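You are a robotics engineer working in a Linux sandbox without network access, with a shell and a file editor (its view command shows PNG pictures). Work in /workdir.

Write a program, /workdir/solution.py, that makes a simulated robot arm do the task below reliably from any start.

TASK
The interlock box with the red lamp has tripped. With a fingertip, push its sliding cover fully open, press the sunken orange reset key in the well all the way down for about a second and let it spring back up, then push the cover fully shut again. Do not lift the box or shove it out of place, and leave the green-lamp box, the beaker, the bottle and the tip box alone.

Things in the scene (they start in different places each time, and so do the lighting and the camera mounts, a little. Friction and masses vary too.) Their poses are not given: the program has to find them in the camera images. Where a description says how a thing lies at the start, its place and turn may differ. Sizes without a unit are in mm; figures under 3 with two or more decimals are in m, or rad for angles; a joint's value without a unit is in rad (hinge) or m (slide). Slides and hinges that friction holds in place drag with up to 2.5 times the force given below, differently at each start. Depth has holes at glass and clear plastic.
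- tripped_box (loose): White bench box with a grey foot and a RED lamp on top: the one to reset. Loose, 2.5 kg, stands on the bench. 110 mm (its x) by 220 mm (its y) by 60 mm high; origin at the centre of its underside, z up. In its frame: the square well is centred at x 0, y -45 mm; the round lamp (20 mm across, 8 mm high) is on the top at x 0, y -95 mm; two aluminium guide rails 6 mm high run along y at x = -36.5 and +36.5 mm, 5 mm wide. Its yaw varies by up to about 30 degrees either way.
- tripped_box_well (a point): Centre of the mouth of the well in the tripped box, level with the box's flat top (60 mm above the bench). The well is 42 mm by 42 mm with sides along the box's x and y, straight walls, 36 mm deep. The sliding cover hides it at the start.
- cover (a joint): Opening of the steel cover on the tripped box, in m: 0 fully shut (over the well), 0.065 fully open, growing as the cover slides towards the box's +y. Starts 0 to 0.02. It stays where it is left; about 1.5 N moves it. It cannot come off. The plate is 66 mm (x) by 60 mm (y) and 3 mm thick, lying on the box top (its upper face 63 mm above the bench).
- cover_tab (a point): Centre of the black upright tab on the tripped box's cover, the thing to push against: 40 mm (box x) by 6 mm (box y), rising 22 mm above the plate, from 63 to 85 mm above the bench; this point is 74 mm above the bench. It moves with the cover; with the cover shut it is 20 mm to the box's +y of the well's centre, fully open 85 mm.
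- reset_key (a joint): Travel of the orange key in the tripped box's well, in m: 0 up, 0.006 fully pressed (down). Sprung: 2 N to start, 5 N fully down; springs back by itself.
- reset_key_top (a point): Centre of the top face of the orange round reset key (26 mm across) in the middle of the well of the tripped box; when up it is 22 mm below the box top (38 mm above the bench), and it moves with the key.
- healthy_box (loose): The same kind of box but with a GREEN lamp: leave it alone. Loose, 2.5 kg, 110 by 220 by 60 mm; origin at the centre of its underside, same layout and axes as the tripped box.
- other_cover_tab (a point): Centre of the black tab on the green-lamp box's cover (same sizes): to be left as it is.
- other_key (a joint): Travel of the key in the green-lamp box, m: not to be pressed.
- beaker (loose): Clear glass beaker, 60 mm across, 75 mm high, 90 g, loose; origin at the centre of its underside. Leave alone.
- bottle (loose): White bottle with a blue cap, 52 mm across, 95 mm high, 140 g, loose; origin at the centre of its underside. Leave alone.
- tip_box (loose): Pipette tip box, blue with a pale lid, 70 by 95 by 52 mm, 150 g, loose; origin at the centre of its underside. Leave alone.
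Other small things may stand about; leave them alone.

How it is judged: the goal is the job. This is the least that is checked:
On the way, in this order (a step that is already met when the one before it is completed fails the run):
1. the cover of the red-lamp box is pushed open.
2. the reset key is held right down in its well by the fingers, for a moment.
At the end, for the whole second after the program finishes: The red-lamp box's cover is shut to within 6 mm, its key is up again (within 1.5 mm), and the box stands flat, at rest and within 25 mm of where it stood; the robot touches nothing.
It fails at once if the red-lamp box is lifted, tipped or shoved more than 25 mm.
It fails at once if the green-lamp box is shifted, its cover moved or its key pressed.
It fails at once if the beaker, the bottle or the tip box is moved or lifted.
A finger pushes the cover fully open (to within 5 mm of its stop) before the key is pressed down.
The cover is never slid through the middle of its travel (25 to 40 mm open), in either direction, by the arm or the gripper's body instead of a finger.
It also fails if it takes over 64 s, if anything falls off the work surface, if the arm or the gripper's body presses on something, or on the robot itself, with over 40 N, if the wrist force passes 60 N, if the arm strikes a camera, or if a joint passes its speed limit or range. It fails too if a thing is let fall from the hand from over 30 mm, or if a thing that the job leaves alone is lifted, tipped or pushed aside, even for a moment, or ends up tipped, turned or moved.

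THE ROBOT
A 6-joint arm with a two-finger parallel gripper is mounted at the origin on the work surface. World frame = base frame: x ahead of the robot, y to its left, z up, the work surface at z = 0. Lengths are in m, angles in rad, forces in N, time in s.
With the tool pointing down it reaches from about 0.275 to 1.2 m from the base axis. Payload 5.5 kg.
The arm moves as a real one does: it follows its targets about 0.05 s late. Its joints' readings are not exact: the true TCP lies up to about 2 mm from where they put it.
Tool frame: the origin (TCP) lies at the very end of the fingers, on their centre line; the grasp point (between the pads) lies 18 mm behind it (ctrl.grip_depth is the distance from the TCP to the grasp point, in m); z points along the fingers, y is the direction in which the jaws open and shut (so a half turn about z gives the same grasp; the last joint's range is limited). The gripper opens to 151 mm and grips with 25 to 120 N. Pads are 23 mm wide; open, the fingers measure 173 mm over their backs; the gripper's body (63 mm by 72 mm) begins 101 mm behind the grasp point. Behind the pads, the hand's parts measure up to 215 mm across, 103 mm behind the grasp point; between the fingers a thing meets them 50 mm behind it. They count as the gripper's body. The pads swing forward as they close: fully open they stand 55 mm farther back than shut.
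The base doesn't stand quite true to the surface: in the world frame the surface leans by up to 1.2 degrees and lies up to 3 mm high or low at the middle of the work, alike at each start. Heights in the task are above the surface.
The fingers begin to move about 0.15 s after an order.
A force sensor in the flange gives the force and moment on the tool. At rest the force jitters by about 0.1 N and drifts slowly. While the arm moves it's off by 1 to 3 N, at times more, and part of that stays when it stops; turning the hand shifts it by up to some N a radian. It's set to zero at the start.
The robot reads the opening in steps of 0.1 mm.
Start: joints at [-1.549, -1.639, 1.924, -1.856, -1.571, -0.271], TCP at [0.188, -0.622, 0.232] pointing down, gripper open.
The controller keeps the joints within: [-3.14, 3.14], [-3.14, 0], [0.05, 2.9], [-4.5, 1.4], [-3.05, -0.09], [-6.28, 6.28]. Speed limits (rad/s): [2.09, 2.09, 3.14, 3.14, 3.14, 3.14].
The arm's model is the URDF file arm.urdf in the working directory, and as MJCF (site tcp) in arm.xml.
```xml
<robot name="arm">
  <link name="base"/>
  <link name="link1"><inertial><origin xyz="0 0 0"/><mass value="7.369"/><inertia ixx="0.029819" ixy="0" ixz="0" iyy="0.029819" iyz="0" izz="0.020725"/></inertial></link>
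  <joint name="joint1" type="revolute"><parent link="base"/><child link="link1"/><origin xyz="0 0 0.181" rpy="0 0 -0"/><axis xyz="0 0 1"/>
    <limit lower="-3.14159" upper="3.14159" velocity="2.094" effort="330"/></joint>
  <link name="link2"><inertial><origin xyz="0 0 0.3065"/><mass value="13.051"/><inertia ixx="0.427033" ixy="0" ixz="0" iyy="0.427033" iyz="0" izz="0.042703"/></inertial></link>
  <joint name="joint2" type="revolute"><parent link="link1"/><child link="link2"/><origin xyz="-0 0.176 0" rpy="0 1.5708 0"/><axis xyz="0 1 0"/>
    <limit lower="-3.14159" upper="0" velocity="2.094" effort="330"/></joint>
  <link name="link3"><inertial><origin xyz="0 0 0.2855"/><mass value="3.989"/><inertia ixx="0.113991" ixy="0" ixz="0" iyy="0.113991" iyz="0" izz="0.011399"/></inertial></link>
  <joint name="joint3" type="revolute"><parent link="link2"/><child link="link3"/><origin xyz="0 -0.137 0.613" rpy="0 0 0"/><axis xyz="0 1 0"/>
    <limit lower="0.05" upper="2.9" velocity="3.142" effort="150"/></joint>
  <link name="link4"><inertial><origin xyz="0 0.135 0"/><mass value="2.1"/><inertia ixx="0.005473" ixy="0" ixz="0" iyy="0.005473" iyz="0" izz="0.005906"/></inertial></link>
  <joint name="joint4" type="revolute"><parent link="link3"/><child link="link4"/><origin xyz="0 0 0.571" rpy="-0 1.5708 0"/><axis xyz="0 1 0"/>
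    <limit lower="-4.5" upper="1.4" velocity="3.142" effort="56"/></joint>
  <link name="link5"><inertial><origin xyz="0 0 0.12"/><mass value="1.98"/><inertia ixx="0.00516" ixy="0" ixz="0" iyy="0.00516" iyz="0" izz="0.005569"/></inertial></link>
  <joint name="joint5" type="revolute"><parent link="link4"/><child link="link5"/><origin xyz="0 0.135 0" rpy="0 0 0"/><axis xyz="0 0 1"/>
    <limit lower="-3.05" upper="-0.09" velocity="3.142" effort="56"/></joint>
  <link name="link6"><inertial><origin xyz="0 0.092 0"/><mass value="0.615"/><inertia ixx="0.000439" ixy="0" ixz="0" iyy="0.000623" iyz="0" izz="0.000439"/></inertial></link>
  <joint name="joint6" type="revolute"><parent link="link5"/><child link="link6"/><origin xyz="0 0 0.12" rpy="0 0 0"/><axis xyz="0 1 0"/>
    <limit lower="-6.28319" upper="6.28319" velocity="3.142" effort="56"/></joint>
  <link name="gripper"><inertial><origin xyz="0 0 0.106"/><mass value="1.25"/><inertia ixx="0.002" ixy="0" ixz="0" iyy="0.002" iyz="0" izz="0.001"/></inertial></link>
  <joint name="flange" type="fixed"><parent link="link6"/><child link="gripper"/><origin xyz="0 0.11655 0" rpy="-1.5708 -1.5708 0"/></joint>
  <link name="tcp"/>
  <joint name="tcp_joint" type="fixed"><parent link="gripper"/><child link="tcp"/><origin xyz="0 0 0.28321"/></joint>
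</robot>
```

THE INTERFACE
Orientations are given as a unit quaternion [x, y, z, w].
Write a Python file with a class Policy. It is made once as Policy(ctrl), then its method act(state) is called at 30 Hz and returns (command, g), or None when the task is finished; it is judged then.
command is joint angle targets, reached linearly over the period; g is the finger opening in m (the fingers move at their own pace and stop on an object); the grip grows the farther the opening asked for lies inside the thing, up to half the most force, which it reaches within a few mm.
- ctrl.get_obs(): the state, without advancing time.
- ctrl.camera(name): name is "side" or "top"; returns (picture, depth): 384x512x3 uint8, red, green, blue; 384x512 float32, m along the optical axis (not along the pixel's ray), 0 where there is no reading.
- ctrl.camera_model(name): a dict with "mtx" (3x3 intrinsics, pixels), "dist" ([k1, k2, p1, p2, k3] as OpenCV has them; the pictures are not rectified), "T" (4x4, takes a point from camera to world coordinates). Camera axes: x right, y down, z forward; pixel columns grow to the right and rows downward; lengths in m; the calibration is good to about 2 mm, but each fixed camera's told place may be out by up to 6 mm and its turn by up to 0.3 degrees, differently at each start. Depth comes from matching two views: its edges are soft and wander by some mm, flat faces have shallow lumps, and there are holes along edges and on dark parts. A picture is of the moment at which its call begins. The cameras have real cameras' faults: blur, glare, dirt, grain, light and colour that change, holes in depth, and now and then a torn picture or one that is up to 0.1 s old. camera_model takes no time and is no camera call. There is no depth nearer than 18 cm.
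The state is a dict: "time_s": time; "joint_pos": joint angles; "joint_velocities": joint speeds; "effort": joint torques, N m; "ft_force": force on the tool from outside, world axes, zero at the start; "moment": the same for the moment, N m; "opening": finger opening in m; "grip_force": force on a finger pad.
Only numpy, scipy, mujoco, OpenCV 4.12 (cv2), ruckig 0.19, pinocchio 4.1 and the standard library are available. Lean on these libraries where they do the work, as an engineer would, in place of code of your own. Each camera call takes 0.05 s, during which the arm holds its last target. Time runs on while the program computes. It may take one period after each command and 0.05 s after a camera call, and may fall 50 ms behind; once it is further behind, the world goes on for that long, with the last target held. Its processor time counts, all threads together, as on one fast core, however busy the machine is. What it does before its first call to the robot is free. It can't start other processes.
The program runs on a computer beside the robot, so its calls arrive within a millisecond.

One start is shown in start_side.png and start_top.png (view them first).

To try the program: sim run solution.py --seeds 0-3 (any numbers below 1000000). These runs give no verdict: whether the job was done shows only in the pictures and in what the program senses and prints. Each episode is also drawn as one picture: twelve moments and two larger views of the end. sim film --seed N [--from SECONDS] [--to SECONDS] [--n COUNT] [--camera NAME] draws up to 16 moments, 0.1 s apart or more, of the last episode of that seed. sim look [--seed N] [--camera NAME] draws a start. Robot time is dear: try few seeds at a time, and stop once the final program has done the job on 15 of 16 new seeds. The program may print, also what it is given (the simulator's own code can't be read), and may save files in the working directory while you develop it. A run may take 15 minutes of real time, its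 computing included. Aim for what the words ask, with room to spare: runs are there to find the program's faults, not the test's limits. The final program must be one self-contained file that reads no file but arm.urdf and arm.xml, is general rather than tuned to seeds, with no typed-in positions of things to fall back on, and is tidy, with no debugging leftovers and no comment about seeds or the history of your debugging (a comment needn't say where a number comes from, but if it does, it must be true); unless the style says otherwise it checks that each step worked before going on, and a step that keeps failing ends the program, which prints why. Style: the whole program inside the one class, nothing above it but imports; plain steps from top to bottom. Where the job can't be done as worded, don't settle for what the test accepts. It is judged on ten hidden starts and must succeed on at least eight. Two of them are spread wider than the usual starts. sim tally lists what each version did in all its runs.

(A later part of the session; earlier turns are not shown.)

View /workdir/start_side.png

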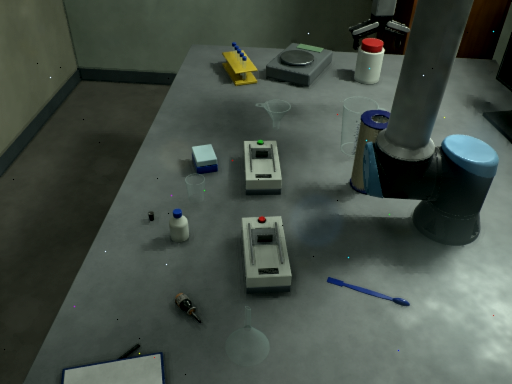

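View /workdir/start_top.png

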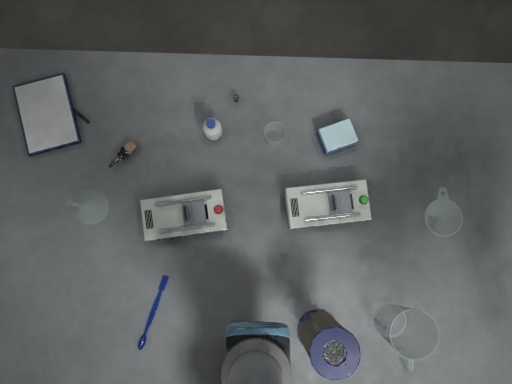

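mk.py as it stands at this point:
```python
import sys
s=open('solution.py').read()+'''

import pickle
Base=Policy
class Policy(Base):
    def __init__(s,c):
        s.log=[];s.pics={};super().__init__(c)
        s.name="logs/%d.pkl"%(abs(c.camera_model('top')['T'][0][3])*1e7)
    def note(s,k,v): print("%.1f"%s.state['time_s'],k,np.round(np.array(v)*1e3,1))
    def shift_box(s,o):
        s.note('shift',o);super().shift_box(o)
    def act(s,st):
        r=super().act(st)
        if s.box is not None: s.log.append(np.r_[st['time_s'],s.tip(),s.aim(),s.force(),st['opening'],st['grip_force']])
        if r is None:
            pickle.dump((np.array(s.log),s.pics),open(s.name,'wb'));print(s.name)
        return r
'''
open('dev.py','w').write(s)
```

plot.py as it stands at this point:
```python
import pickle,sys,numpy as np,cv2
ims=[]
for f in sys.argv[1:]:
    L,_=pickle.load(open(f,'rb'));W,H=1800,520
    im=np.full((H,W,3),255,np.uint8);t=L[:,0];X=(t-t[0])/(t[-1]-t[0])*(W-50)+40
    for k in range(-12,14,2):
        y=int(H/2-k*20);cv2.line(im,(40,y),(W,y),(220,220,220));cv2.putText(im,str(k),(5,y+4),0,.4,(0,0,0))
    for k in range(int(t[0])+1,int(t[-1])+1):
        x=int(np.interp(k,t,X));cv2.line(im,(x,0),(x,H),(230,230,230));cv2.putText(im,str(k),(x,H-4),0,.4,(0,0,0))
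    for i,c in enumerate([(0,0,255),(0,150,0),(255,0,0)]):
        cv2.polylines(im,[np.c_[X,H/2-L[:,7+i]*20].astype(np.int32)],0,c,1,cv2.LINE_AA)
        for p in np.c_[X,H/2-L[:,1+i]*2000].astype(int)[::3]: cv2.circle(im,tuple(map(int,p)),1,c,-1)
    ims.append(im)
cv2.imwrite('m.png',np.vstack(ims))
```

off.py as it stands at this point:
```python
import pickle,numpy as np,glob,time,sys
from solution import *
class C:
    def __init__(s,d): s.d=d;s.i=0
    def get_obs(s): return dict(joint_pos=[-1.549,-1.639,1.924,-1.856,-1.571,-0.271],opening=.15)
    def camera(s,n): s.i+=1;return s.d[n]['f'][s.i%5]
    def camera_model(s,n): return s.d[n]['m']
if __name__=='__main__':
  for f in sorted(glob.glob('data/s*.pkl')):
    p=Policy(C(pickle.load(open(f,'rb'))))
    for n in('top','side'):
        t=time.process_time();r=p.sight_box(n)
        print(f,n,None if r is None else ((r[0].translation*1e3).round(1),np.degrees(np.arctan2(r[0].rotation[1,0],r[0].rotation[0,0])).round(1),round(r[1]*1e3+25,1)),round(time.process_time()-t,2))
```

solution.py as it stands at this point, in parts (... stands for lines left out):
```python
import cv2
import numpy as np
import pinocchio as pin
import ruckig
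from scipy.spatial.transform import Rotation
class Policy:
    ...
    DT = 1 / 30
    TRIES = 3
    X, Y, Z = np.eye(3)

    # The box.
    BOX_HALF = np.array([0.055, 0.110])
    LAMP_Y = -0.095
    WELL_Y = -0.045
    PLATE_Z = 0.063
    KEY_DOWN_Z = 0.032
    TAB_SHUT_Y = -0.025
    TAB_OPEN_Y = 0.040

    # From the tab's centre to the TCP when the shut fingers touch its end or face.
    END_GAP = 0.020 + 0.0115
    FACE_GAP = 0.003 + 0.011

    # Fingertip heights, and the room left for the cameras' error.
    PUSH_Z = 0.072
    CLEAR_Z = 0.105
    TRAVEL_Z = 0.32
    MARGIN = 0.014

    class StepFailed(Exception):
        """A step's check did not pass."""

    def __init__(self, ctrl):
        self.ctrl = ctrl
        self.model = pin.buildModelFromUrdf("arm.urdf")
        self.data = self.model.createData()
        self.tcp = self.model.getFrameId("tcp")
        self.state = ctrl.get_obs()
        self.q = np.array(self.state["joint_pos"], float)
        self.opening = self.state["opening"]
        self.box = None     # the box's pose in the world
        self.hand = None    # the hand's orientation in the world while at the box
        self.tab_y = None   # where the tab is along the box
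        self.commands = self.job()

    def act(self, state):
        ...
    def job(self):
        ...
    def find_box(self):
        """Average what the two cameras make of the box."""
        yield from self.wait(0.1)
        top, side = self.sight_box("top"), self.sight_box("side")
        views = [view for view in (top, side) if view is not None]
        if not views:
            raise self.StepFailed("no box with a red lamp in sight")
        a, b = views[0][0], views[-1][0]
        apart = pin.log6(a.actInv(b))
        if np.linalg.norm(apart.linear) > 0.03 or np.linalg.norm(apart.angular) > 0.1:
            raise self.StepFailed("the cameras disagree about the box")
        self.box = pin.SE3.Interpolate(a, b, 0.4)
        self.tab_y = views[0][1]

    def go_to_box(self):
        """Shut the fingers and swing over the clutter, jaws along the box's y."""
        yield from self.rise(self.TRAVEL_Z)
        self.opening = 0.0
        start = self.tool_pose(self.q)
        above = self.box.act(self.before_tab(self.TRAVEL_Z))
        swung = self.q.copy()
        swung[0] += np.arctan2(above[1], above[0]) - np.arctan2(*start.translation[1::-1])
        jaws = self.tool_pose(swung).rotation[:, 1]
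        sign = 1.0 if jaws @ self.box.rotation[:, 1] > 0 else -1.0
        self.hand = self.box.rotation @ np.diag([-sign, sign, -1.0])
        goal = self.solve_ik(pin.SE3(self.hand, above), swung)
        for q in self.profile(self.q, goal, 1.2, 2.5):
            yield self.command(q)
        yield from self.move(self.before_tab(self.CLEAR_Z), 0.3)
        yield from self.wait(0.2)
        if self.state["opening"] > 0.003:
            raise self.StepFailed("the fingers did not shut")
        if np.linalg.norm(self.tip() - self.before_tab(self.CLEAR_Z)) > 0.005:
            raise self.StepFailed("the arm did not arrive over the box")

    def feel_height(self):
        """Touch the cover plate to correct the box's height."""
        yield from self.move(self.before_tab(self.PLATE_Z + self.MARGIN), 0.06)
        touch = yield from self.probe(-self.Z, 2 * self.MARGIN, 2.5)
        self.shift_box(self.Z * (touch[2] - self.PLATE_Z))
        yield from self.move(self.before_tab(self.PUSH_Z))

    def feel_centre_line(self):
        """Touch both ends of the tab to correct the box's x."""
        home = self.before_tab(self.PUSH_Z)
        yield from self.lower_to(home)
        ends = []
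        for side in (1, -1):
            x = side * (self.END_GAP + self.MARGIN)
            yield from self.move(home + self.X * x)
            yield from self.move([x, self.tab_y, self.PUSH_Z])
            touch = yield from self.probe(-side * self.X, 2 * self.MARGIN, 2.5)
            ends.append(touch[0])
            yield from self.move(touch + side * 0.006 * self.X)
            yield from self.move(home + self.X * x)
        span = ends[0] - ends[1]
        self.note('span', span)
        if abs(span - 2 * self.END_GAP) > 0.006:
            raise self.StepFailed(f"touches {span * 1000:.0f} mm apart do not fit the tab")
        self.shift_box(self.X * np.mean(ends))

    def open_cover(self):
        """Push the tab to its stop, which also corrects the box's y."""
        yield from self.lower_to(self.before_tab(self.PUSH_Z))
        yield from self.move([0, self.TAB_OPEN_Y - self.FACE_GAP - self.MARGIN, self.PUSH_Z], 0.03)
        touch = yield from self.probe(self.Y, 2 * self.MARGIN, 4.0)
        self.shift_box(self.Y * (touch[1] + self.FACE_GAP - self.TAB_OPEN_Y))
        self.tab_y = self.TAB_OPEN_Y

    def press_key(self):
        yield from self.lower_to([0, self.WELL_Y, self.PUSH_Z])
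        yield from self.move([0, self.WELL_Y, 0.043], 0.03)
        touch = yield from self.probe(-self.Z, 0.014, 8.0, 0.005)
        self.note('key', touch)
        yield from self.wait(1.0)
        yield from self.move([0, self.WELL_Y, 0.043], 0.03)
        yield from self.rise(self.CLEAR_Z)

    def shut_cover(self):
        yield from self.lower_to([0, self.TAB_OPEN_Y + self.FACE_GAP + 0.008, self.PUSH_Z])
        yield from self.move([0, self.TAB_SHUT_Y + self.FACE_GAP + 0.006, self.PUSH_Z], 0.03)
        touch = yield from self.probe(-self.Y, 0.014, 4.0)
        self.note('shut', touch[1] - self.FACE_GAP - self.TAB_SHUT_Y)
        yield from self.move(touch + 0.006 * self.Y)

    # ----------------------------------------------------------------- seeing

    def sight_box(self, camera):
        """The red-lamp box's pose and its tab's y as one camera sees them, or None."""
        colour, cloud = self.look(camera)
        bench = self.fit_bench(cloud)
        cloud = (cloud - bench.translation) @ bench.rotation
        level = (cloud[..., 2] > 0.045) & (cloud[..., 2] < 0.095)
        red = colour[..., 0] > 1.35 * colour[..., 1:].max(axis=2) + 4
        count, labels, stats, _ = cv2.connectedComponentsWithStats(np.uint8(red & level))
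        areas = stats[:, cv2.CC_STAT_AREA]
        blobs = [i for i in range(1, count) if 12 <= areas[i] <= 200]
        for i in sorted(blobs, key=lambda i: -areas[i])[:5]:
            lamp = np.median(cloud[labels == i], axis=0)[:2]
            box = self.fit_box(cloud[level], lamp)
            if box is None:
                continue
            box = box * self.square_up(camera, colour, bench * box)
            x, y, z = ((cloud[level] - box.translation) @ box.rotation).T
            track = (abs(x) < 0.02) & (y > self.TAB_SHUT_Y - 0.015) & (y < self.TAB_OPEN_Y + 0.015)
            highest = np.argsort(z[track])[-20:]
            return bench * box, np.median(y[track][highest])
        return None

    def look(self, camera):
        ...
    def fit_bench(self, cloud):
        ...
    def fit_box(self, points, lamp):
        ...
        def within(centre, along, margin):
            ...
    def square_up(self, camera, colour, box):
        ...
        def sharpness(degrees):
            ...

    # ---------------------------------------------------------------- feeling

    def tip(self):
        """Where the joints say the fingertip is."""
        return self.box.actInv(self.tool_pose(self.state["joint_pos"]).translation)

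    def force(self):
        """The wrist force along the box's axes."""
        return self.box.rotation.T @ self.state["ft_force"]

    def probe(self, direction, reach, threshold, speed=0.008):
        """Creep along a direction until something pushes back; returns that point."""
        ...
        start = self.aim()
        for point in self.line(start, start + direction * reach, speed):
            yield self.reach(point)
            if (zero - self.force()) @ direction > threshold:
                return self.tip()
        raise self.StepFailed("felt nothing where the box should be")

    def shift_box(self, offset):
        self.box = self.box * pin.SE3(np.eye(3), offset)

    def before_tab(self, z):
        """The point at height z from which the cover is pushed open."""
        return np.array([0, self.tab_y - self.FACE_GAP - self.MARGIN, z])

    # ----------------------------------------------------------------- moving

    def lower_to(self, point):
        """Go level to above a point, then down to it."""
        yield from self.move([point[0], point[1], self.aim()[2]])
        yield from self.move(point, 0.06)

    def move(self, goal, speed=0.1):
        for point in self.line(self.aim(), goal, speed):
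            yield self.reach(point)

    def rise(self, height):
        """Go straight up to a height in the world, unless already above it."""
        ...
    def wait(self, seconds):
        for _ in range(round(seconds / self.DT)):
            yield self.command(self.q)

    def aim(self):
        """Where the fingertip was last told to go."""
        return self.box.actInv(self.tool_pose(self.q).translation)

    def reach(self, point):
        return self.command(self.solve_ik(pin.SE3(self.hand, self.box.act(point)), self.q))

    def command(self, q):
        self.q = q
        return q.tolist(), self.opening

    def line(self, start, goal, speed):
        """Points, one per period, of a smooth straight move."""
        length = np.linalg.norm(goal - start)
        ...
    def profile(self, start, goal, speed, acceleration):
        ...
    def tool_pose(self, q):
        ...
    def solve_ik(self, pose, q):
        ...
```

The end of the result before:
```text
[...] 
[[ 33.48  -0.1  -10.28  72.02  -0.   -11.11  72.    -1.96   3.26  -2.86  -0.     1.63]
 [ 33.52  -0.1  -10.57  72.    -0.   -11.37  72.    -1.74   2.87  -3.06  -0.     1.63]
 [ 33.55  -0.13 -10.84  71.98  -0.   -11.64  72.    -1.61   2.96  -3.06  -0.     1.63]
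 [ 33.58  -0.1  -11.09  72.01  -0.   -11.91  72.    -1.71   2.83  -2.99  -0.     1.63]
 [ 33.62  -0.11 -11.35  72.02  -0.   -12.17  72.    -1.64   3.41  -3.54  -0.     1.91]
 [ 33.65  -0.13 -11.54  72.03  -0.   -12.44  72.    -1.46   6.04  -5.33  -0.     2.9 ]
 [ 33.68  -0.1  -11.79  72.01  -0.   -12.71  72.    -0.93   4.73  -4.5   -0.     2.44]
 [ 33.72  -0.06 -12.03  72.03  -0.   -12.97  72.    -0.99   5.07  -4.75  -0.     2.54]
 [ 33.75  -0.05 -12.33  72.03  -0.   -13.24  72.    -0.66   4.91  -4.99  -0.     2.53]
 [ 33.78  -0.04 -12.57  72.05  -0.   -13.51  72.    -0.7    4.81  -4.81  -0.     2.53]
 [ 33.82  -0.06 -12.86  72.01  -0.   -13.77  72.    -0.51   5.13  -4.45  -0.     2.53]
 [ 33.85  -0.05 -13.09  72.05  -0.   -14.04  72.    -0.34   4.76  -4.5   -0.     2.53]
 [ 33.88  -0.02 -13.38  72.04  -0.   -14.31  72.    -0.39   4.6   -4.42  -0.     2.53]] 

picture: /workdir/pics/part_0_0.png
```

```bash
cd /workdir; python3 - <<'E'
s=open('solution.py').read()
def between(a,b,new):
    global s
    i=s.index(a);j=s.index(b,i);s=s[:i]+new+s[j:]
between("    KEY_DOWN_Z","    class StepFailed",'''    KEY_UP_Z = 0.038
    KEY_DOWN_Z = 0.032
    KEY_SPRING = 5.0
    TAB_SHUT_Y = -0.025
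    TAB_OPEN_Y = 0.040

    # From the tab's centre to the TCP when the shut fingers touch its end or face.
    END_GAP = 0.020 + 0.0115
    FACE_GAP = 0.003 + 0.011

    # Fingertip heights.
    PUSH_Z = 0.075
    CLEAR_Z = 0.105
    TRAVEL_Z = 0.32

    # Room left around a place known by sight only, and around one known by touch.
    SEEN_ROOM = 0.016
    FELT_ROOM = 0.006

    # Pushes slope down, so that the finger's friction presses the box onto the bench.
    PUSH_SLOPE = 0.08

    TOUCH_FORCE = 0.6
    WRIST_LIMIT = 25.0

''')
between("        top, side = self","    def go_to_box",'''        views = [view for view in map(self.sight_box, ("top", "side")) if view is not None]
        if not views:
            raise self.StepFailed("no box with a red lamp in sight")
        self.box, self.tab_y = views[0]
        apart = pin.log6(self.box.actInv(views[-1][0]))
        if np.linalg.norm(apart.linear) < 0.03 and np.linalg.norm(apart.angular) < 0.06:
            self.box = self.box * pin.exp6(apart * 0.4)

''')
s=s.replace('"""Average what the two cameras make of the box."""','"""Find the box from above, blending in the side view where it agrees."""')
between("    def feel_height","    # ----------------------------------------------------------------- seeing",'''    def feel_height(self):
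        """Touch the cover plate to correct the box's height."""
        yield from self.lower_to(self.before_tab(self.PLATE_Z + self.SEEN_ROOM))
        touch = yield from self.probe("cover", -self.Z * 2 * self.SEEN_ROOM)
        self.shift_box(self.Z * (touch[2] - self.PLATE_Z))
        yield from self.move(self.before_tab(self.PUSH_Z), touching=True)

    def open_cover(self):
        """Push the tab to the open stop, which also corrects the box's y."""
        yield from self.lower_to(self.before_tab(self.PUSH_Z))
        touch = yield from self.probe("tab", self.Y * 2.5 * self.SEEN_ROOM)
        self.shift_box(self.Y * (touch[1] + self.FACE_GAP - self.tab_y))
        yield from self.push_to_stop(1, self.TAB_OPEN_Y, 0.010)
        self.shift_box(self.Y * (self.tab_y - self.TAB_OPEN_Y))
        self.tab_y = self.TAB_OPEN_Y

    def feel_centre_line(self):
        """Touch both ends of the tab to correct the box's x."""
        lane = self.tab_y - self.FACE_GAP - self.FELT_ROOM
        ends = []
        for side in (1, -1):
            x = side * (self.END_GAP + self.SEEN_ROOM)
            yield from self.lower_to([x, lane, self.PUSH_Z])
            yield from self.move([x, self.tab_y, self.PUSH_Z])
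            touch = yield from self.probe("tab's end", -side * self.X * 2 * self.SEEN_ROOM)
            ends.append(touch[0])
            x = touch[0] + side * self.FELT_ROOM
            yield from self.move([x, self.tab_y, self.PUSH_Z], touching=True)
            yield from self.move([x, lane, self.PUSH_Z])
        span = ends[0] - ends[1]
        if abs(span - 2 * self.END_GAP) > self.FELT_ROOM:
            raise self.StepFailed(f"touches {span * 1000:.0f} mm apart do not fit the tab")
        self.shift_box(self.X * np.mean(ends))

    def press_key(self):
        """Hold the key on its bottom stop for a second, then feel it come back up."""
        over_key = [0, self.WELL_Y, self.KEY_UP_Z + 0.003]
        yield from self.lower_to([0, self.WELL_Y, self.PLATE_Z + 0.003])
        yield from self.move(over_key, 0.02)
        bottom = yield from self.probe("key's stop", -self.Z * 0.012, self.KEY_SPRING + 2, 0.005)
        if abs(bottom[2] - self.KEY_DOWN_Z) > 0.002:
            raise self.StepFailed("the fingers stopped at the wrong depth in the well")
        yield from self.wait(1.0)
        if self.pad_force() < self.KEY_SPRING:
            raise self.StepFailed("the key was not held right down")
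        yield from self.move(bottom + self.Z * 0.005, 0.02, touching=True)
        yield from self.wait(0.15)
        if self.pad_force() < self.TOUCH_FORCE:
            raise self.StepFailed("the key did not spring back")
        yield from self.move([0, self.WELL_Y, self.CLEAR_Z], touching=True)

    def shut_cover(self):
        """Push the tab from its other side to the shut stop."""
        yield from self.lower_to([0, self.tab_y + self.FACE_GAP + self.FELT_ROOM, self.PUSH_Z])
        yield from self.probe("tab", -self.Y * 2 * self.FELT_ROOM)
        yield from self.push_to_stop(-1, self.TAB_SHUT_Y, 0.005)
        gap = self.tab_y - self.TAB_SHUT_Y
        if gap > 0.003:
            raise self.StepFailed(f"the cover stuck {gap * 1000:.0f} mm short of shut")

''')
between("    def force(self)","    def shift_box",'''    def pad_force(self):
        """The force on both pads together; the robot reports it per pad."""
        return 2 * self.state["grip_force"]

    def probe(self, name, stroke, force=TOUCH_FORCE, speed=0.009):
        """Creep along a stroke until the pads feel a force; returns the fingertip's place."""
        start = self.aim()
        for point in self.line(start, start + stroke, speed):
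            yield self.reach(point)
            if self.pad_force() > force:
                return self.tip()
        raise self.StepFailed(f"did not feel the {name}")

    def push_to_stop(self, sign, stop_y, doubt):
        """Slide the touched tab along +y or -y to a stop within doubt of stop_y, then let go."""
        way = sign * self.Y - self.PUSH_SLOPE * self.Z
        start = self.aim()
        to_go = sign * (stop_y - start[1]) - self.FACE_GAP
        brisk = max(to_go - doubt, 0.0)
        drag = []
        try:
            for point in self.line(start, start + way * brisk, 0.03):
                yield self.reach(point)
                drag.append(self.pad_force())
            if len(drag) > 10:
                self.drag = np.median(drag)
            yield from self.probe("cover's stop", way * max(to_go + doubt - brisk, 0.0),
                                  self.drag + 1.0, 0.006)
        finally:
            self.tab_y = self.tip()[1] + sign * self.FACE_GAP
        back = self.tab_y - sign * (self.FACE_GAP + self.FELT_ROOM)
        yield from self.move([0, back, self.PUSH_Z], touching=True)

''')
s=s.replace("self.FACE_GAP - self.MARGIN, z","self.FACE_GAP - self.SEEN_ROOM, z")
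between("    def move(self","    def rise",'''    def move(self, goal, speed=0.1, touching=False):
        """Go straight to a point; the pads must stay free unless they start out touching."""
        for point in self.line(self.aim(), goal, speed):
            yield self.reach(point)
            if not touching and self.pad_force() > 2 * self.TOUCH_FORCE:
                raise self.StepFailed("the fingers bumped into something")

''')
s=s.replace('''    def reach(self, point):
''','''    def reach(self, point):
        """The command that sends the fingertip to a point, unless the wrist is overloaded."""
        if np.linalg.norm(self.state["ft_force"]) > self.WRIST_LIMIT:
            raise self.StepFailed("too much force on the wrist")
''')
s=s.replace('''        self.commands =''','''        self.drag = 3.75    # force that slides the cover: the most it can be, until felt
        self.commands =''')
s=s.replace('''        red = colour[..., 0] > 1.35 * colour[..., 1:].max(axis=2) + 4
''','''        cast = np.median(colour[abs(cloud[..., 2]) < 0.005], axis=0) + 1
        balanced = colour * cast.mean() / cast
        red = balanced[..., 0] > 1.25 * balanced[..., 1:].max(axis=2) + 3
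''')
s=s.replace("12 <= areas[i] <= 200","12 <= areas[i] <= 250")
open('solution.py','w').write(s)
m=open('mk.py').read()
m=m.replace("    def act(s,st):","""    def probe(s,name,*a):
        r=yield from super().probe(name,*a);s.note(name+' drag %.2f'%s.drag,r);return r
    def job(s):
        q0=s.q.copy();s.pics['a']=[s.ctrl.camera('top') for _ in range(3)];s.pics['m']=s.ctrl.camera_model('top')
        a=s.sight_box('top')
        yield from super().job()
        yield from s.rise(.32)
        g=s.q.copy();g[0]=-1.4
        for q in s.profile(s.q,g,1.2,2.5): yield s.command(q)
        yield from s.wait(.2)
        s.pics['b']=[s.ctrl.camera('top') for _ in range(3)]
        b=s.sight_box('top');d=pin.log6(a[0].actInv(b[0]))
        s.note('CAM moved xy, mrad, open0, open1',[*d.linear[:2],d.angular[2],a[1]+.025,b[1]+.025])
    def act(s,st):""")
open('mk.py','w').write(m)
p=open('plot.py').read()
p=p.replace("    ims.append","    cv2.polylines(im,[np.c_[X,H/2-L[:,11]*40].astype(np.int32)],0,(0,0,0),1,cv2.LINE_AA)\n    ims.append")
open('plot.py','w').write(p)
E
python3 off.py; python3 mk.py; sim run dev.py --seeds 0-2; python3 plot.py logs/{4646994,4473882,4588651}.pkl
```

View /workdir/m.png

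```text
data/s0.pkl top (array([580.4, 204.7,  -1.9]), np.float64(-64.7), np.float64(16.3)) 0.23
data/s0.pkl side (array([569.7, 196.3,  -8.1]), np.float64(-64.6), np.float64(19.7)) 0.14
data/s1.pkl top (array([423.2, -53.6,   1.6]), np.float64(42.0), np.float64(2.8)) 0.13
data/s1.pkl side (array([424. , -68.5,   0.7]), np.float64(41.8), np.float64(-0.6)) 0.13
data/s2.pkl top (array([603.3, 202.5,   2.1]), np.float64(103.8), np.float64(15.8)) 0.14
data/s2.pkl side (array([604.4, 205. ,  -2.7]), np.float64(104.4), np.float64(7.6)) 0.13
data/s3.pkl top (array([ 548.5, -125.9,    2.8]), np.float64(-89.6), np.float64(-1.1)) 0.16
data/s3.pkl side (array([ 545.7, -121.2,   11.1]), np.float64(-89.4), np.float64(5.3)) 0.18
data/s4.pkl top (array([526.6, 104.1,  -3.4]), np.float64(-22.0), np.float64(8.8)) 0.16
data/s4.pkl side (array([530. , 100.4,  -4.2]), np.float64(-21.4), np.float64(15.2)) 0.18
data/s5.pkl top (array([ 532.9, -295.9,    5.1]), np.float64(-20.2), np.float64(21.0)) 0.15
data/s5.pkl side (array([ 538.3, -299. ,    5.6]), np.float64(-19.8), np.float64(23.3)) 0.14
data/s6.pkl top (array([5.116e+02, 1.786e+02, 5.000e-01]), np.float64(-69.5), np.float64(1.9)) 0.15
data/s6.pkl side (array([513.2, 184.1,   4.3]), np.float64(-69.9), np.float64(4.1)) 0.13
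data/s7.pkl top (array([ 538.4, -145. ,    4.5]), np.float64(-15.5), np.float64(7.4)) 0.15
data/s7.pkl side (array([ 544.1, -146.3,    3.8]), np.float64(-15.4), np.float64(11.8)) 0.13
data/s8.pkl top (array([539.2, 186. ,   2.8]), np.float64(52.9), np.float64(9.3)) 0.14
data/s8.pkl side (array([532.6, 178. ,   2.3]), np.float64(52.8), np.float64(11.2)) 0.15
data/s9.pkl top (array([ 653.4, -241.1,    7.2]), np.float64(-36.8), np.float64(7.9)) 0.15
data/s9.pkl side (array([ 651.6, -241.6,   -6.9]), np.float64(-35.2), np.float64(8.4)) 0.12
seed 0: stopped at 1.26 s: the program stopped with an error, or used up its computing time (1.26 s, 0.26 s of it while the program computed)
  peaks (forces smoothed over 0.04 s; joint_speed as a share of its limit): {'wrist_N': 0.03, 'joint_speed': 0.0}
  printed:
    Traceback (most recent call last):
      File "/workdir/dev.py", line 431, in act
        if s.box is not None: s.log.append(np.r_[st['time_s'],s.tip(),s.aim(),s.force(),st['opening'],st['grip_force']])
                                                                              ^^^^^^^
    AttributeError: 'Policy' object has no attribute 'force'
seed 1: stopped at 1.22 s: the program stopped with an error, or used up its computing time (1.22 s, 0.23 s of it while the program computed)
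  peaks (forces smoothed over 0.04 s; joint_speed as a share of its limit): {'wrist_N': 0.03, 'joint_speed': 0.0}
  printed:
    Traceback (most recent call last):
      File "/workdir/dev.py", line 431, in act
        if s.box is not None: s.log.append(np.r_[st['time_s'],s.tip(),s.aim(),s.force(),st['opening'],st['grip_force']])
                                                                              ^^^^^^^
    AttributeError: 'Policy' object has no attribute 'force'
seed 2: stopped at 1.25 s: the program stopped with an error, or used up its computing time (1.25 s, 0.25 s of it while the program computed)
  peaks (forces smoothed over 0.04 s; joint_speed as a share of its limit): {'wrist_N': 0.04, 'joint_speed': 0.0}
  printed:
    Traceback (most recent call last):
      File "/workdir/dev.py", line 431, in act
        if s.box is not None: s.log.append(np.r_[st['time_s'],s.tip(),s.aim(),s.force(),st['opening'],st['grip_force']])
                                                                              ^^^^^^^
    AttributeError: 'Policy' object has no attribute 'force'
seed 0 drawn, picture: /workdir/pics/film_14_0.png
seed 1 drawn, picture: /workdir/pics/film_14_1.png
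seed 2 drawn, picture: /workdir/pics/film_14_2.png
3 run
Traceback (most recent call last):
  File "/workdir/plot.py", line 4, in <module>
    L,_=pickle.load(open(f,'rb'));W,H=1800,520
                    ~~~~^^^^^^^^
FileNotFoundError: [Errno 2] No such file or directory: 'logs/4473882.pkl'
```

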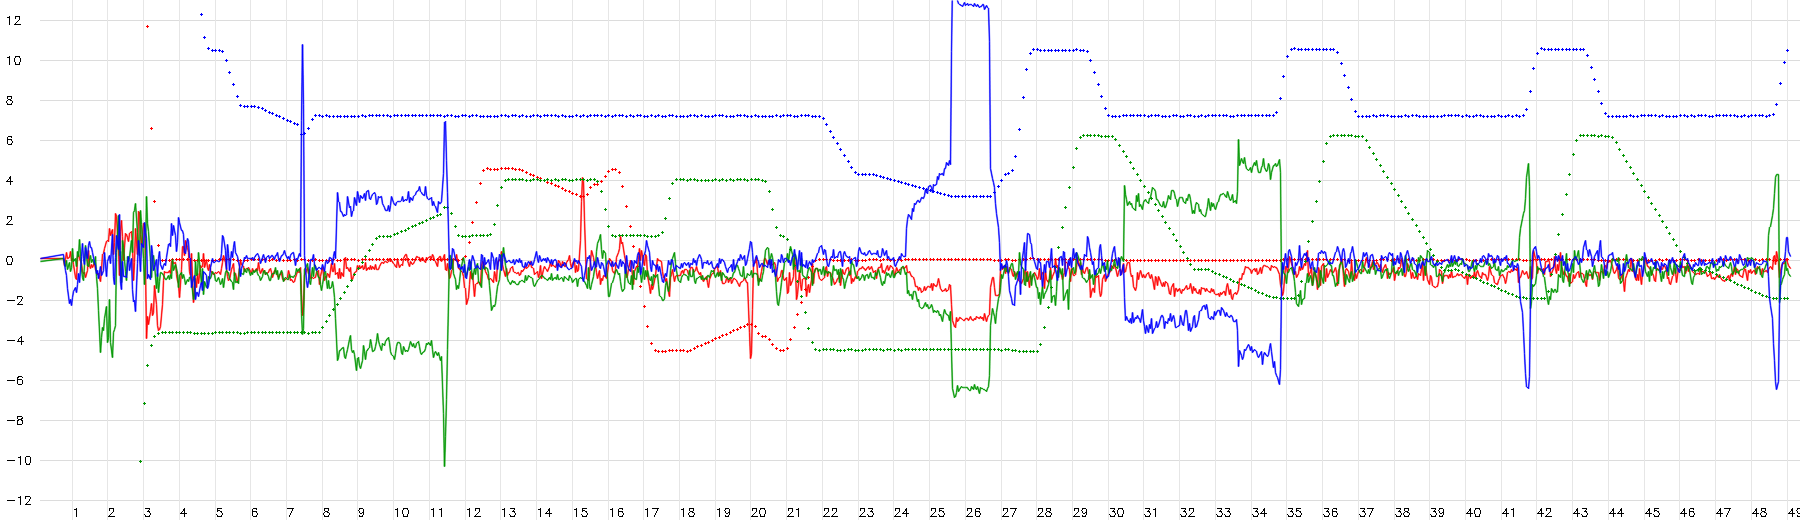

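```bash
cd /workdir; sed -i "s/s.force()/s.box.rotation.T@st['ft_force']/" mk.py; python3 mk.py; sim run dev.py --seeds 0-2; python3 plot.py logs/{4646994,4473882,4588651}.pkl
```

View /workdir/m.png

```text
seed 0: ran (40.99 s, 0.36 s of it while the program computed)
  peaks (forces smoothed over 0.04 s; joint_speed as a share of its limit): {'wrist_N': 12.02, 'joint_speed': 0.58}
  printed:
    7.8 cover drag 3.75 [  0.  -38.3  66.6]
    7.8 shift [0.  0.  3.6]
    9.9 tab drag 3.75 [  0.  -23.6  75. ]
    9.9 shift [-0.  -1.2 -0. ]
    12.8 cover's stop drag 3.37 [ 0.1 23.9 71.3]
    13.2 shift [-0.  -2.1 -0. ]
    16.3 tab's end drag 3.37 [31.8 40.  75. ]
    20.5 tab's end drag 3.37 [-32.1  40.   75. ]
    21.4 shift [-0.1 -0.  -0. ]
    26.1 key's stop drag 3.37 [  0.1 -44.9  31.9]
    31.4 tab drag 3.37 [-0.  53.5 75. ]
    34.7 cover's stop drag 3.36 [  0.2 -11.8  70.3]
    Done: cover opened, key pressed, cover shut.
    39.2 CAM moved xy, mrad, open0, open1 [-0.2 -0.7  2.  16.2 -1.5]
    logs/4646994.pkl
seed 1: ran (40.78 s, 0.31 s of it while the program computed)
  peaks (forces smoothed over 0.04 s; joint_speed as a share of its limit): {'wrist_N': 15.79, 'joint_speed': 0.58}
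  printed:
    7.3 cover drag 3.75 [ -0.  -52.7  66.2]
    7.3 shift [0.  0.  3.2]
    9.0 tab drag 3.75 [ -0.  -42.1  75. ]
    9.0 shift [-0.  -5.4 -0. ]
    13.2 cover's stop drag 3.28 [ 0.1 28.3 70.3]
    13.5 shift [0.  2.3 0. ]
    16.5 tab's end drag 3.28 [33.3 40.  75. ]
    20.9 tab's end drag 3.28 [-30.6  40.   75. ]
    21.8 shift [1.3 0.  0. ]
    26.5 key's stop drag 3.28 [  0.  -45.2  31.7]
    31.8 tab drag 3.28 [ 0.  53.5 75. ]
    35.0 cover's stop drag 3.30 [  0.  -11.7  69.8]
    Done: cover opened, key pressed, cover shut.
    39.0 CAM moved xy, mrad, open0, open1 [-0.5 -0.3 -5.5  2.9  1.6]
    logs/4473882.pkl
seed 2: ran (43.03 s, 0.33 s of it while the program computed)
  peaks (forces smoothed over 0.04 s; joint_speed as a share of its limit): {'wrist_N': 11.41, 'joint_speed': 0.58}
  printed:
    8.3 cover drag 3.75 [ -0.  -40.5  61.8]
    8.3 shift [-0.  -0.  -1.2]
    11.2 tab drag 3.75 [ -0.  -18.4  75. ]
    11.2 shift [0. 6. 0.]
    15.0 cover's stop drag 3.75 [-0.1 28.  71.4]
    15.3 shift [0. 2. 0.]
    18.5 tab's end drag 3.75 [31.2 40.  75. ]
    22.7 tab's end drag 3.75 [-33.  40.  75.]
    23.5 shift [-0.9 -0.  -0. ]
    28.2 key's stop drag 3.75 [ -0.  -45.1  31.9]
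    33.5 tab drag 3.75 [-0.  53.6 75. ]
    36.8 cover's stop drag 3.72 [ -0.  -11.7  69.8]
    Done: cover opened, key pressed, cover shut.
    41.2 CAM moved xy, mrad, open0, open1 [-0.1  0.7  8.4 15.6  1.2]
    logs/4588651.pkl
seed 0 drawn, picture: /workdir/pics/film_17_0.png
seed 1 drawn, picture: /workdir/pics/film_17_1.png
seed 2 drawn, picture: /workdir/pics/film_17_2.png
3 run
```

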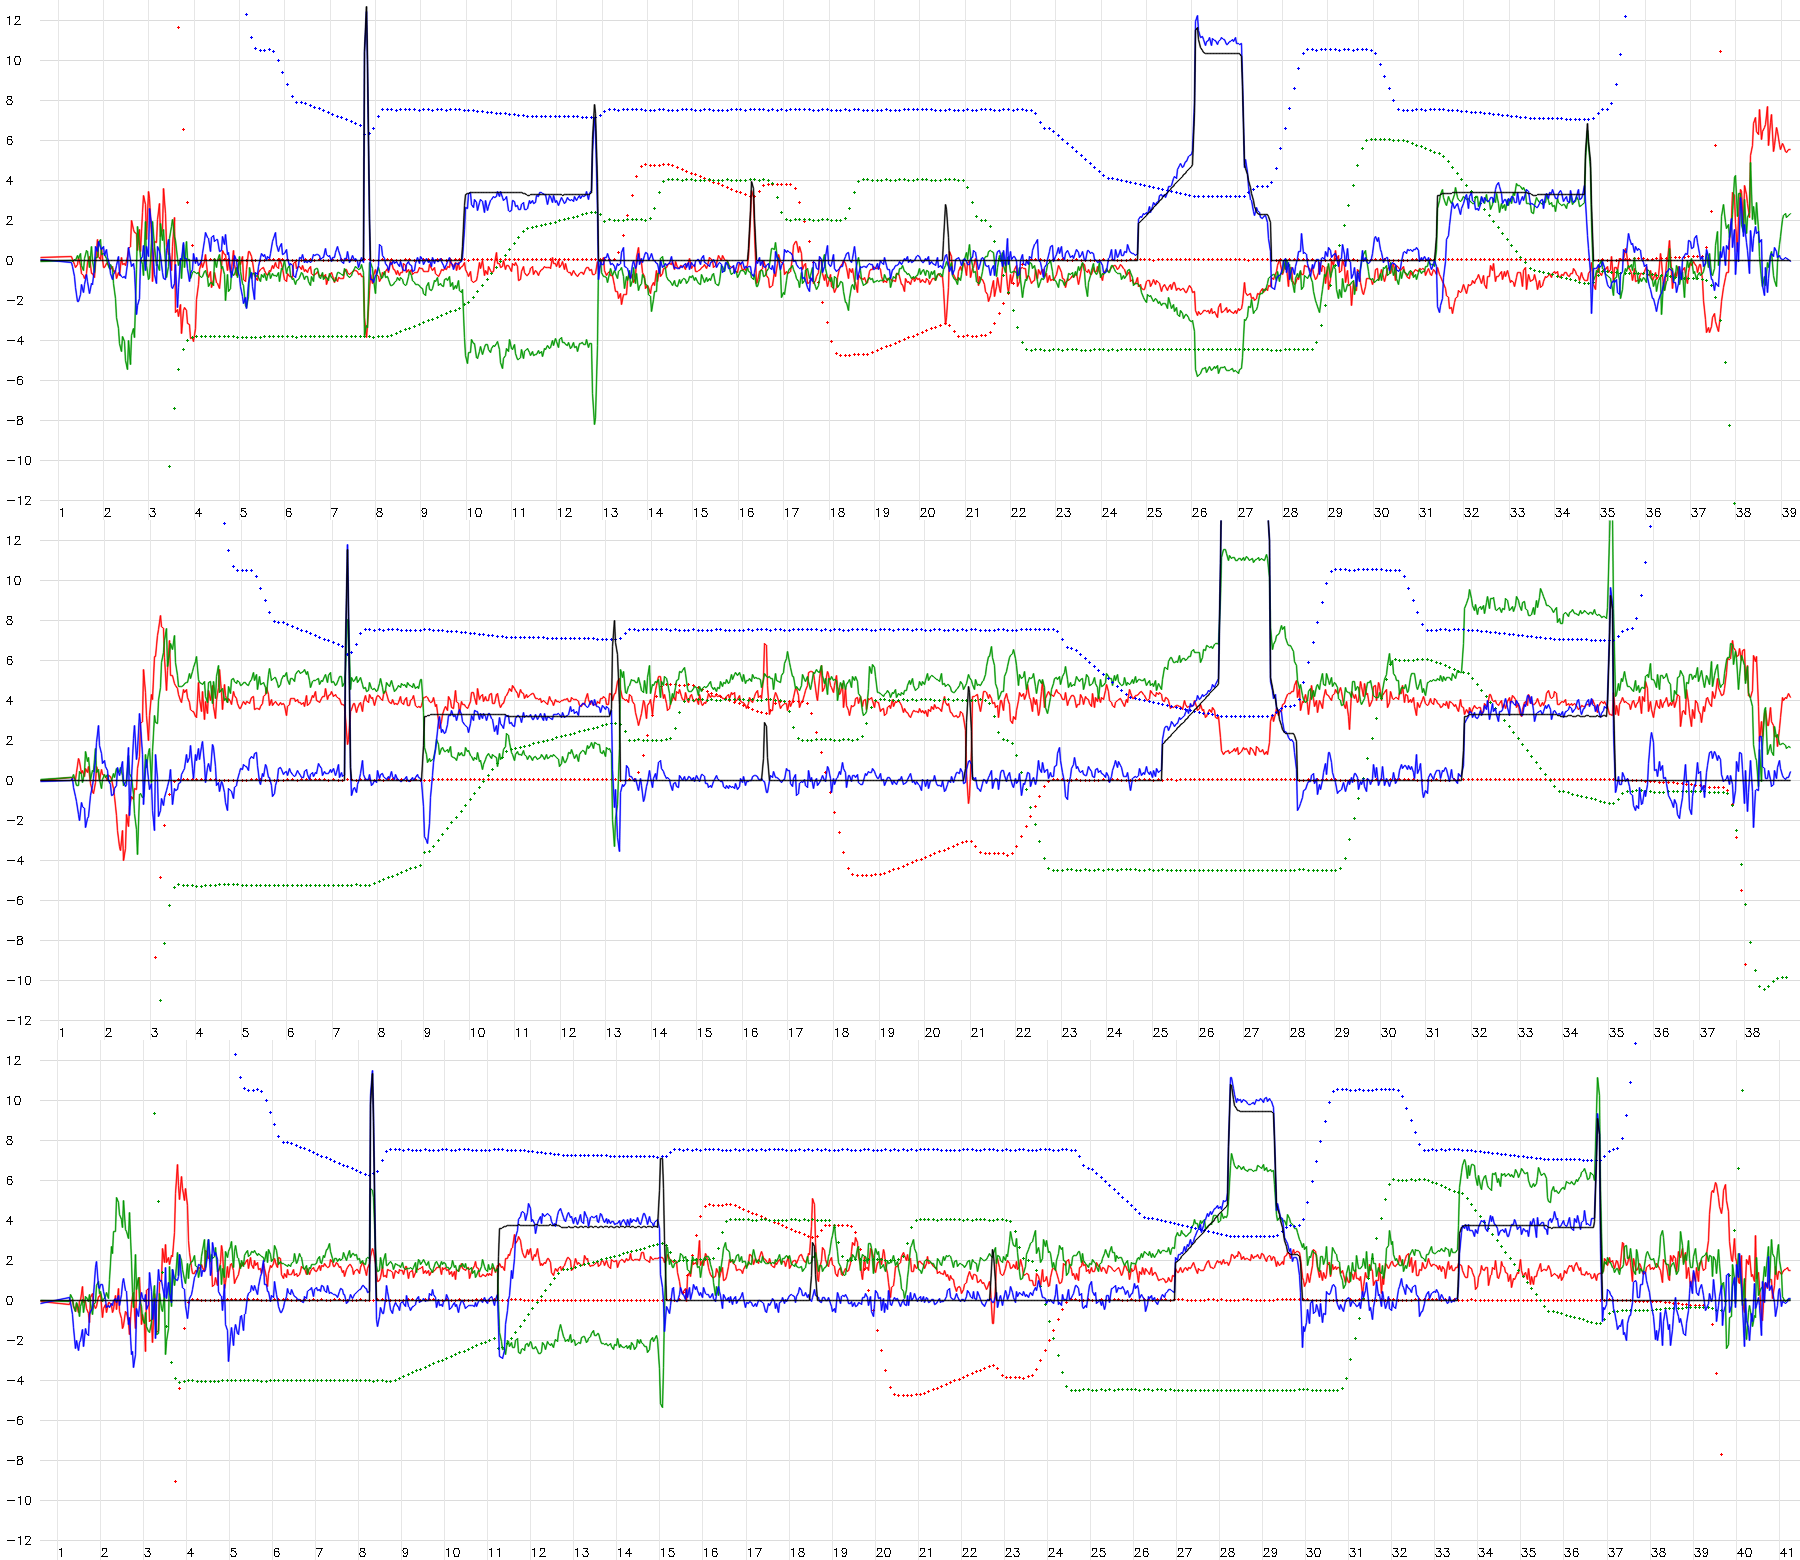

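```bash
cd /workdir; sed -i 's/WRIST_LIMIT = 25.0/WRIST_LIMIT = 35.0/' solution.py; cat > stress.py <<'E'
from off import *
import copy
rng=np.random.default_rng(0)
mods={'dark':lambda a:a*.5+rng.normal(0,4,a.shape),'bright':lambda a:a*1.3+10,'warm':lambda a:a*[1.25,1,.7],'cold':lambda a:a*[.75,1,1.2],'blur':lambda a:cv2.GaussianBlur(a,(0,0),1.5),'green':lambda a:a*[.8,1.15,.9]}
for f in sorted(glob.glob('data/s*.pkl')):
    d=pickle.load(open(f,'rb'));p=Policy(C(d))
    for n in('top','side'):
        ref=p.sight_box(n);o=[]
        for k,m in mods.items():
            e=copy.deepcopy(d);e[n]['f']=[(np.clip(m(a.astype(float)),0,255).astype(np.uint8),z) for a,z in e[n]['f']]
            r=Policy(C(e)).sight_box(n)
            if r is None:o.append(k+':MISS')
            else:
                l=pin.log6(ref[0].actInv(r[0]));o.append('%.1f/%.1f'%(np.linalg.norm(l.linear)*1e3,np.degrees(l.angular[2])))
        col,cl=p.look(n);b=p.fit_bench(cl);cl=(cl-b.translation)@b.rotation;lv=(cl[...,2]>.045)&(cl[...,2]<.095)
        print(f,n,o,'key as lamp:',p.fit_box(cl[lv],b.actInv(ref[0].act(np.array([0,-.06,.06])))[:2]) is not None)
E
python3 stress.py; sed -n 1,185p solution.py
```

```text
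data/s0.pkl top ['0.1/0.0', '0.3/0.1', '0.2/-0.0', '0.0/-0.0', '0.1/0.0', '0.0/-0.0'] key as lamp: False
data/s0.pkl side ['0.2/0.0', '0.6/-0.2', '0.3/-0.2', '0.0/-0.0', '0.3/0.6', '0.0/-0.0'] key as lamp: False
data/s1.pkl top ['0.2/-0.1', '0.1/0.0', '0.4/0.0', '0.1/0.1', '0.3/0.3', '0.1/0.1'] key as lamp: False
data/s1.pkl side ['0.0/0.0', '0.0/0.2', '0.0/0.0', '0.0/0.0', '0.5/-0.5', '0.0/0.0'] key as lamp: False
data/s2.pkl top ['0.3/-0.3', '0.3/-0.3', '0.3/-0.0', '0.1/0.1', '0.1/0.0', '0.1/0.1'] key as lamp: False
data/s2.pkl side ['0.2/-0.2', '0.3/0.3', '0.2/-0.1', '0.0/0.0', '1.6/-0.5', '0.0/0.0'] key as lamp: False
data/s3.pkl top ['0.1/-0.0', '0.0/-0.0', '0.0/-0.0', '0.0/-0.0', '0.0/-0.0', '0.0/-0.0'] key as lamp: False
data/s3.pkl side ['0.2/0.0', '0.2/0.0', '0.0/0.0', '0.0/0.0', '1.3/2.4', '0.0/0.0'] key as lamp: False
data/s4.pkl top ['0.3/0.0', '0.0/-0.0', '0.0/-0.0', '0.0/-0.0', '0.1/0.1', '0.0/-0.0'] key as lamp: False
data/s4.pkl side ['1.0/-0.0', '0.0/0.0', '0.0/0.0', '0.0/0.0', '0.3/0.9', '0.0/0.0'] key as lamp: False
data/s5.pkl top ['0.6/-0.0', '0.0/0.0', '0.0/0.0', '0.0/0.0', '0.6/-0.0', '0.0/0.0'] key as lamp: False
data/s5.pkl side ['0.0/-0.0', '0.8/0.6', '0.8/-0.0', '0.0/-0.0', '0.0/1.4', '0.5/0.0'] key as lamp: False
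data/s6.pkl top ['0.0/-0.0', '0.0/-0.0', '0.0/-0.0', '0.0/-0.0', '0.0/-0.0', '0.2/0.1'] key as lamp: False
data/s6.pkl side ['0.0/-0.0', '0.1/-0.0', '0.1/0.1', '0.0/-0.0', '0.2/0.4', '0.0/-0.0'] key as lamp: False
data/s7.pkl top ['0.1/-0.1', '0.5/0.3', '0.1/-0.1', '0.0/0.0', '0.2/0.5', '0.0/0.0'] key as lamp: False
data/s7.pkl side ['0.0/0.0', '0.3/-0.1', '0.4/0.0', '0.0/0.0', '0.8/0.4', '0.6/-0.0'] key as lamp: False
data/s8.pkl top ['0.2/0.1', '0.0/0.0', '0.0/0.0', '0.0/-0.0', '0.0/0.0', '0.5/0.0'] key as lamp: False
data/s8.pkl side ['0.0/-0.0', '0.3/-0.0', '0.0/-0.0', '0.0/-0.0', '0.2/-0.4', '0.1/0.0'] key as lamp: False
data/s9.pkl top ['0.2/0.2', '0.1/0.0', '0.1/0.0', '0.0/0.0', '0.2/0.1', '0.0/0.0'] key as lamp: False
data/s9.pkl side ['0.0/0.0', '0.0/0.0', '0.0/0.0', '0.0/0.0', '0.2/0.9', '0.0/0.0'] key as lamp: False
import cv2
import numpy as np
import pinocchio as pin
import ruckig
from scipy.spatial.transform import Rotation


class Policy:
    """Resets the red-lamp interlock box with the tip of the shut gripper.

    The cameras give the box's pose to within some mm; touch makes it exact.
    Points are in the box's frame unless noted. Units: m, rad, N, s.
    """

    DT = 1 / 30
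    TRIES = 3
    X, Y, Z = np.eye(3)

    # The box.
    BOX_HALF = np.array([0.055, 0.110])
    LAMP_Y = -0.095
    WELL_Y = -0.045
    PLATE_Z = 0.063
    KEY_UP_Z = 0.038
    KEY_DOWN_Z = 0.032
    KEY_SPRING = 5.0
    TAB_SHUT_Y = -0.025
    TAB_OPEN_Y = 0.040

    # From the tab's centre to the TCP when the shut fingers touch its end or face.
    END_GAP = 0.020 + 0.0115
    FACE_GAP = 0.003 + 0.011

    # Fingertip heights.
    PUSH_Z = 0.075
    CLEAR_Z = 0.105
    TRAVEL_Z = 0.32

    # Room left around a place known by sight only, and around one known by touch.
    SEEN_ROOM = 0.016
    FELT_ROOM = 0.006

    # Pushes slope down, so that the finger's friction presses the box onto the bench.
    PUSH_SLOPE = 0.08

    TOUCH_FORCE = 0.6
    WRIST_LIMIT = 35.0

    class StepFailed(Exception):
        """A step's check did not pass."""

    def __init__(self, ctrl):
        self.ctrl = ctrl
        self.model = pin.buildModelFromUrdf("arm.urdf")
        self.data = self.model.createData()
        self.tcp = self.model.getFrameId("tcp")
        self.state = ctrl.get_obs()
        self.q = np.array(self.state["joint_pos"], float)
        self.opening = self.state["opening"]
        self.box = None     # the box's pose in the world
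        self.hand = None    # the hand's orientation in the world while at the box
        self.tab_y = None   # where the tab is along the box
        self.drag = 3.75    # force that slides the cover: the most it can be, until felt
        self.commands = self.job()

    def act(self, state):
        self.state = state
        return next(self.commands, None)

    # ---------------------------------------------------------------- the job

    def job(self):
        steps = [self.find_box, self.go_to_box, self.feel_height, self.open_cover,
                 self.feel_centre_line, self.press_key, self.shut_cover]
        for step in steps:
            for _ in range(self.TRIES):
                try:
                    yield from step()
                    break
                except self.StepFailed as why:
                    print(f"{step.__name__}: {why}")
                    yield from self.rise(self.CLEAR_Z)
            else:
                print(f"Stopped: {step.__name__} failed {self.TRIES} times.")
                return
        yield from self.rise(self.CLEAR_Z + 0.05)
        print("Done: cover opened, key pressed, cover shut.")

    def find_box(self):
        """Find the box from above, blending in the side view where it agrees."""
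        yield from self.wait(0.1)
        views = [view for view in map(self.sight_box, ("top", "side")) if view is not None]
        if not views:
            raise self.StepFailed("no box with a red lamp in sight")
        self.box, self.tab_y = views[0]
        apart = pin.log6(self.box.actInv(views[-1][0]))
        if np.linalg.norm(apart.linear) < 0.03 and np.linalg.norm(apart.angular) < 0.06:
            self.box = self.box * pin.exp6(apart * 0.4)

    def go_to_box(self):
        """Shut the fingers and swing over the clutter, jaws along the box's y."""
        yield from self.rise(self.TRAVEL_Z)
        self.opening = 0.0
        start = self.tool_pose(self.q)
        above = self.box.act(self.before_tab(self.TRAVEL_Z))
        swung = self.q.copy()
        swung[0] += np.arctan2(above[1], above[0]) - np.arctan2(*start.translation[1::-1])
        jaws = self.tool_pose(swung).rotation[:, 1]
        sign = 1.0 if jaws @ self.box.rotation[:, 1] > 0 else -1.0
        self.hand = self.box.rotation @ np.diag([-sign, sign, -1.0])
        goal = self.solve_ik(pin.SE3(self.hand, above), swung)
        for q in self.profile(self.q, goal, 1.2, 2.5):
            yield self.command(q)
        yield from self.move(self.before_tab(self.CLEAR_Z), 0.3)
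        yield from self.wait(0.2)
        if self.state["opening"] > 0.003:
            raise self.StepFailed("the fingers did not shut")
        if np.linalg.norm(self.tip() - self.before_tab(self.CLEAR_Z)) > 0.005:
            raise self.StepFailed("the arm did not arrive over the box")

    def feel_height(self):
        """Touch the cover plate to correct the box's height."""
        yield from self.lower_to(self.before_tab(self.PLATE_Z + self.SEEN_ROOM))
        touch = yield from self.probe("cover", -self.Z * 2 * self.SEEN_ROOM)
        self.shift_box(self.Z * (touch[2] - self.PLATE_Z))
        yield from self.move(self.before_tab(self.PUSH_Z), touching=True)

    def open_cover(self):
        """Push the tab to the open stop, which also corrects the box's y."""
        yield from self.lower_to(self.before_tab(self.PUSH_Z))
        touch = yield from self.probe("tab", self.Y * 2.5 * self.SEEN_ROOM)
        self.shift_box(self.Y * (touch[1] + self.FACE_GAP - self.tab_y))
        yield from self.push_to_stop(1, self.TAB_OPEN_Y, 0.010)
        self.shift_box(self.Y * (self.tab_y - self.TAB_OPEN_Y))
        self.tab_y = self.TAB_OPEN_Y

    def feel_centre_line(self):
        """Touch both ends of the tab to correct the box's x."""
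        lane = self.tab_y - self.FACE_GAP - self.FELT_ROOM
        ends = []
        for side in (1, -1):
            x = side * (self.END_GAP + self.SEEN_ROOM)
            yield from self.lower_to([x, lane, self.PUSH_Z])
            yield from self.move([x, self.tab_y, self.PUSH_Z])
            touch = yield from self.probe("tab's end", -side * self.X * 2 * self.SEEN_ROOM)
            ends.append(touch[0])
            x = touch[0] + side * self.FELT_ROOM
            yield from self.move([x, self.tab_y, self.PUSH_Z], touching=True)
            yield from self.move([x, lane, self.PUSH_Z])
        span = ends[0] - ends[1]
        if abs(span - 2 * self.END_GAP) > self.FELT_ROOM:
            raise self.StepFailed(f"touches {span * 1000:.0f} mm apart do not fit the tab")
        self.shift_box(self.X * np.mean(ends))

    def press_key(self):
        """Hold the key on its bottom stop for a second, then feel it come back up."""
        over_key = [0, self.WELL_Y, self.KEY_UP_Z + 0.003]
        yield from self.lower_to([0, self.WELL_Y, self.PLATE_Z + 0.003])
        yield from self.move(over_key, 0.02)
        bottom = yield from self.probe("key's stop", -self.Z * 0.012, self.KEY_SPRING + 2, 0.005)
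        if abs(bottom[2] - self.KEY_DOWN_Z) > 0.002:
            raise self.StepFailed("the fingers stopped at the wrong depth in the well")
        yield from self.wait(1.0)
        if self.pad_force() < self.KEY_SPRING:
            raise self.StepFailed("the key was not held right down")
        yield from self.move(bottom + self.Z * 0.005, 0.02, touching=True)
        yield from self.wait(0.15)
        if self.pad_force() < self.TOUCH_FORCE:
            raise self.StepFailed("the key did not spring back")
        yield from self.move([0, self.WELL_Y, self.CLEAR_Z], touching=True)

    def shut_cover(self):
        """Push the tab from its other side to the shut stop."""
        yield from self.lower_to([0, self.tab_y + self.FACE_GAP + self.FELT_ROOM, self.PUSH_Z])
        yield from self.probe("tab", -self.Y * 2 * self.FELT_ROOM)
        yield from self.push_to_stop(-1, self.TAB_SHUT_Y, 0.005)
        gap = self.tab_y - self.TAB_SHUT_Y
        if gap > 0.003:
            raise self.StepFailed(f"the cover stuck {gap * 1000:.0f} mm short of shut")

    # ----------------------------------------------------------------- seeing

    def sight_box(self, camera):
        """The red-lamp box's pose and its tab's y as one camera sees them, or None."""
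        colour, cloud = self.look(camera)
```

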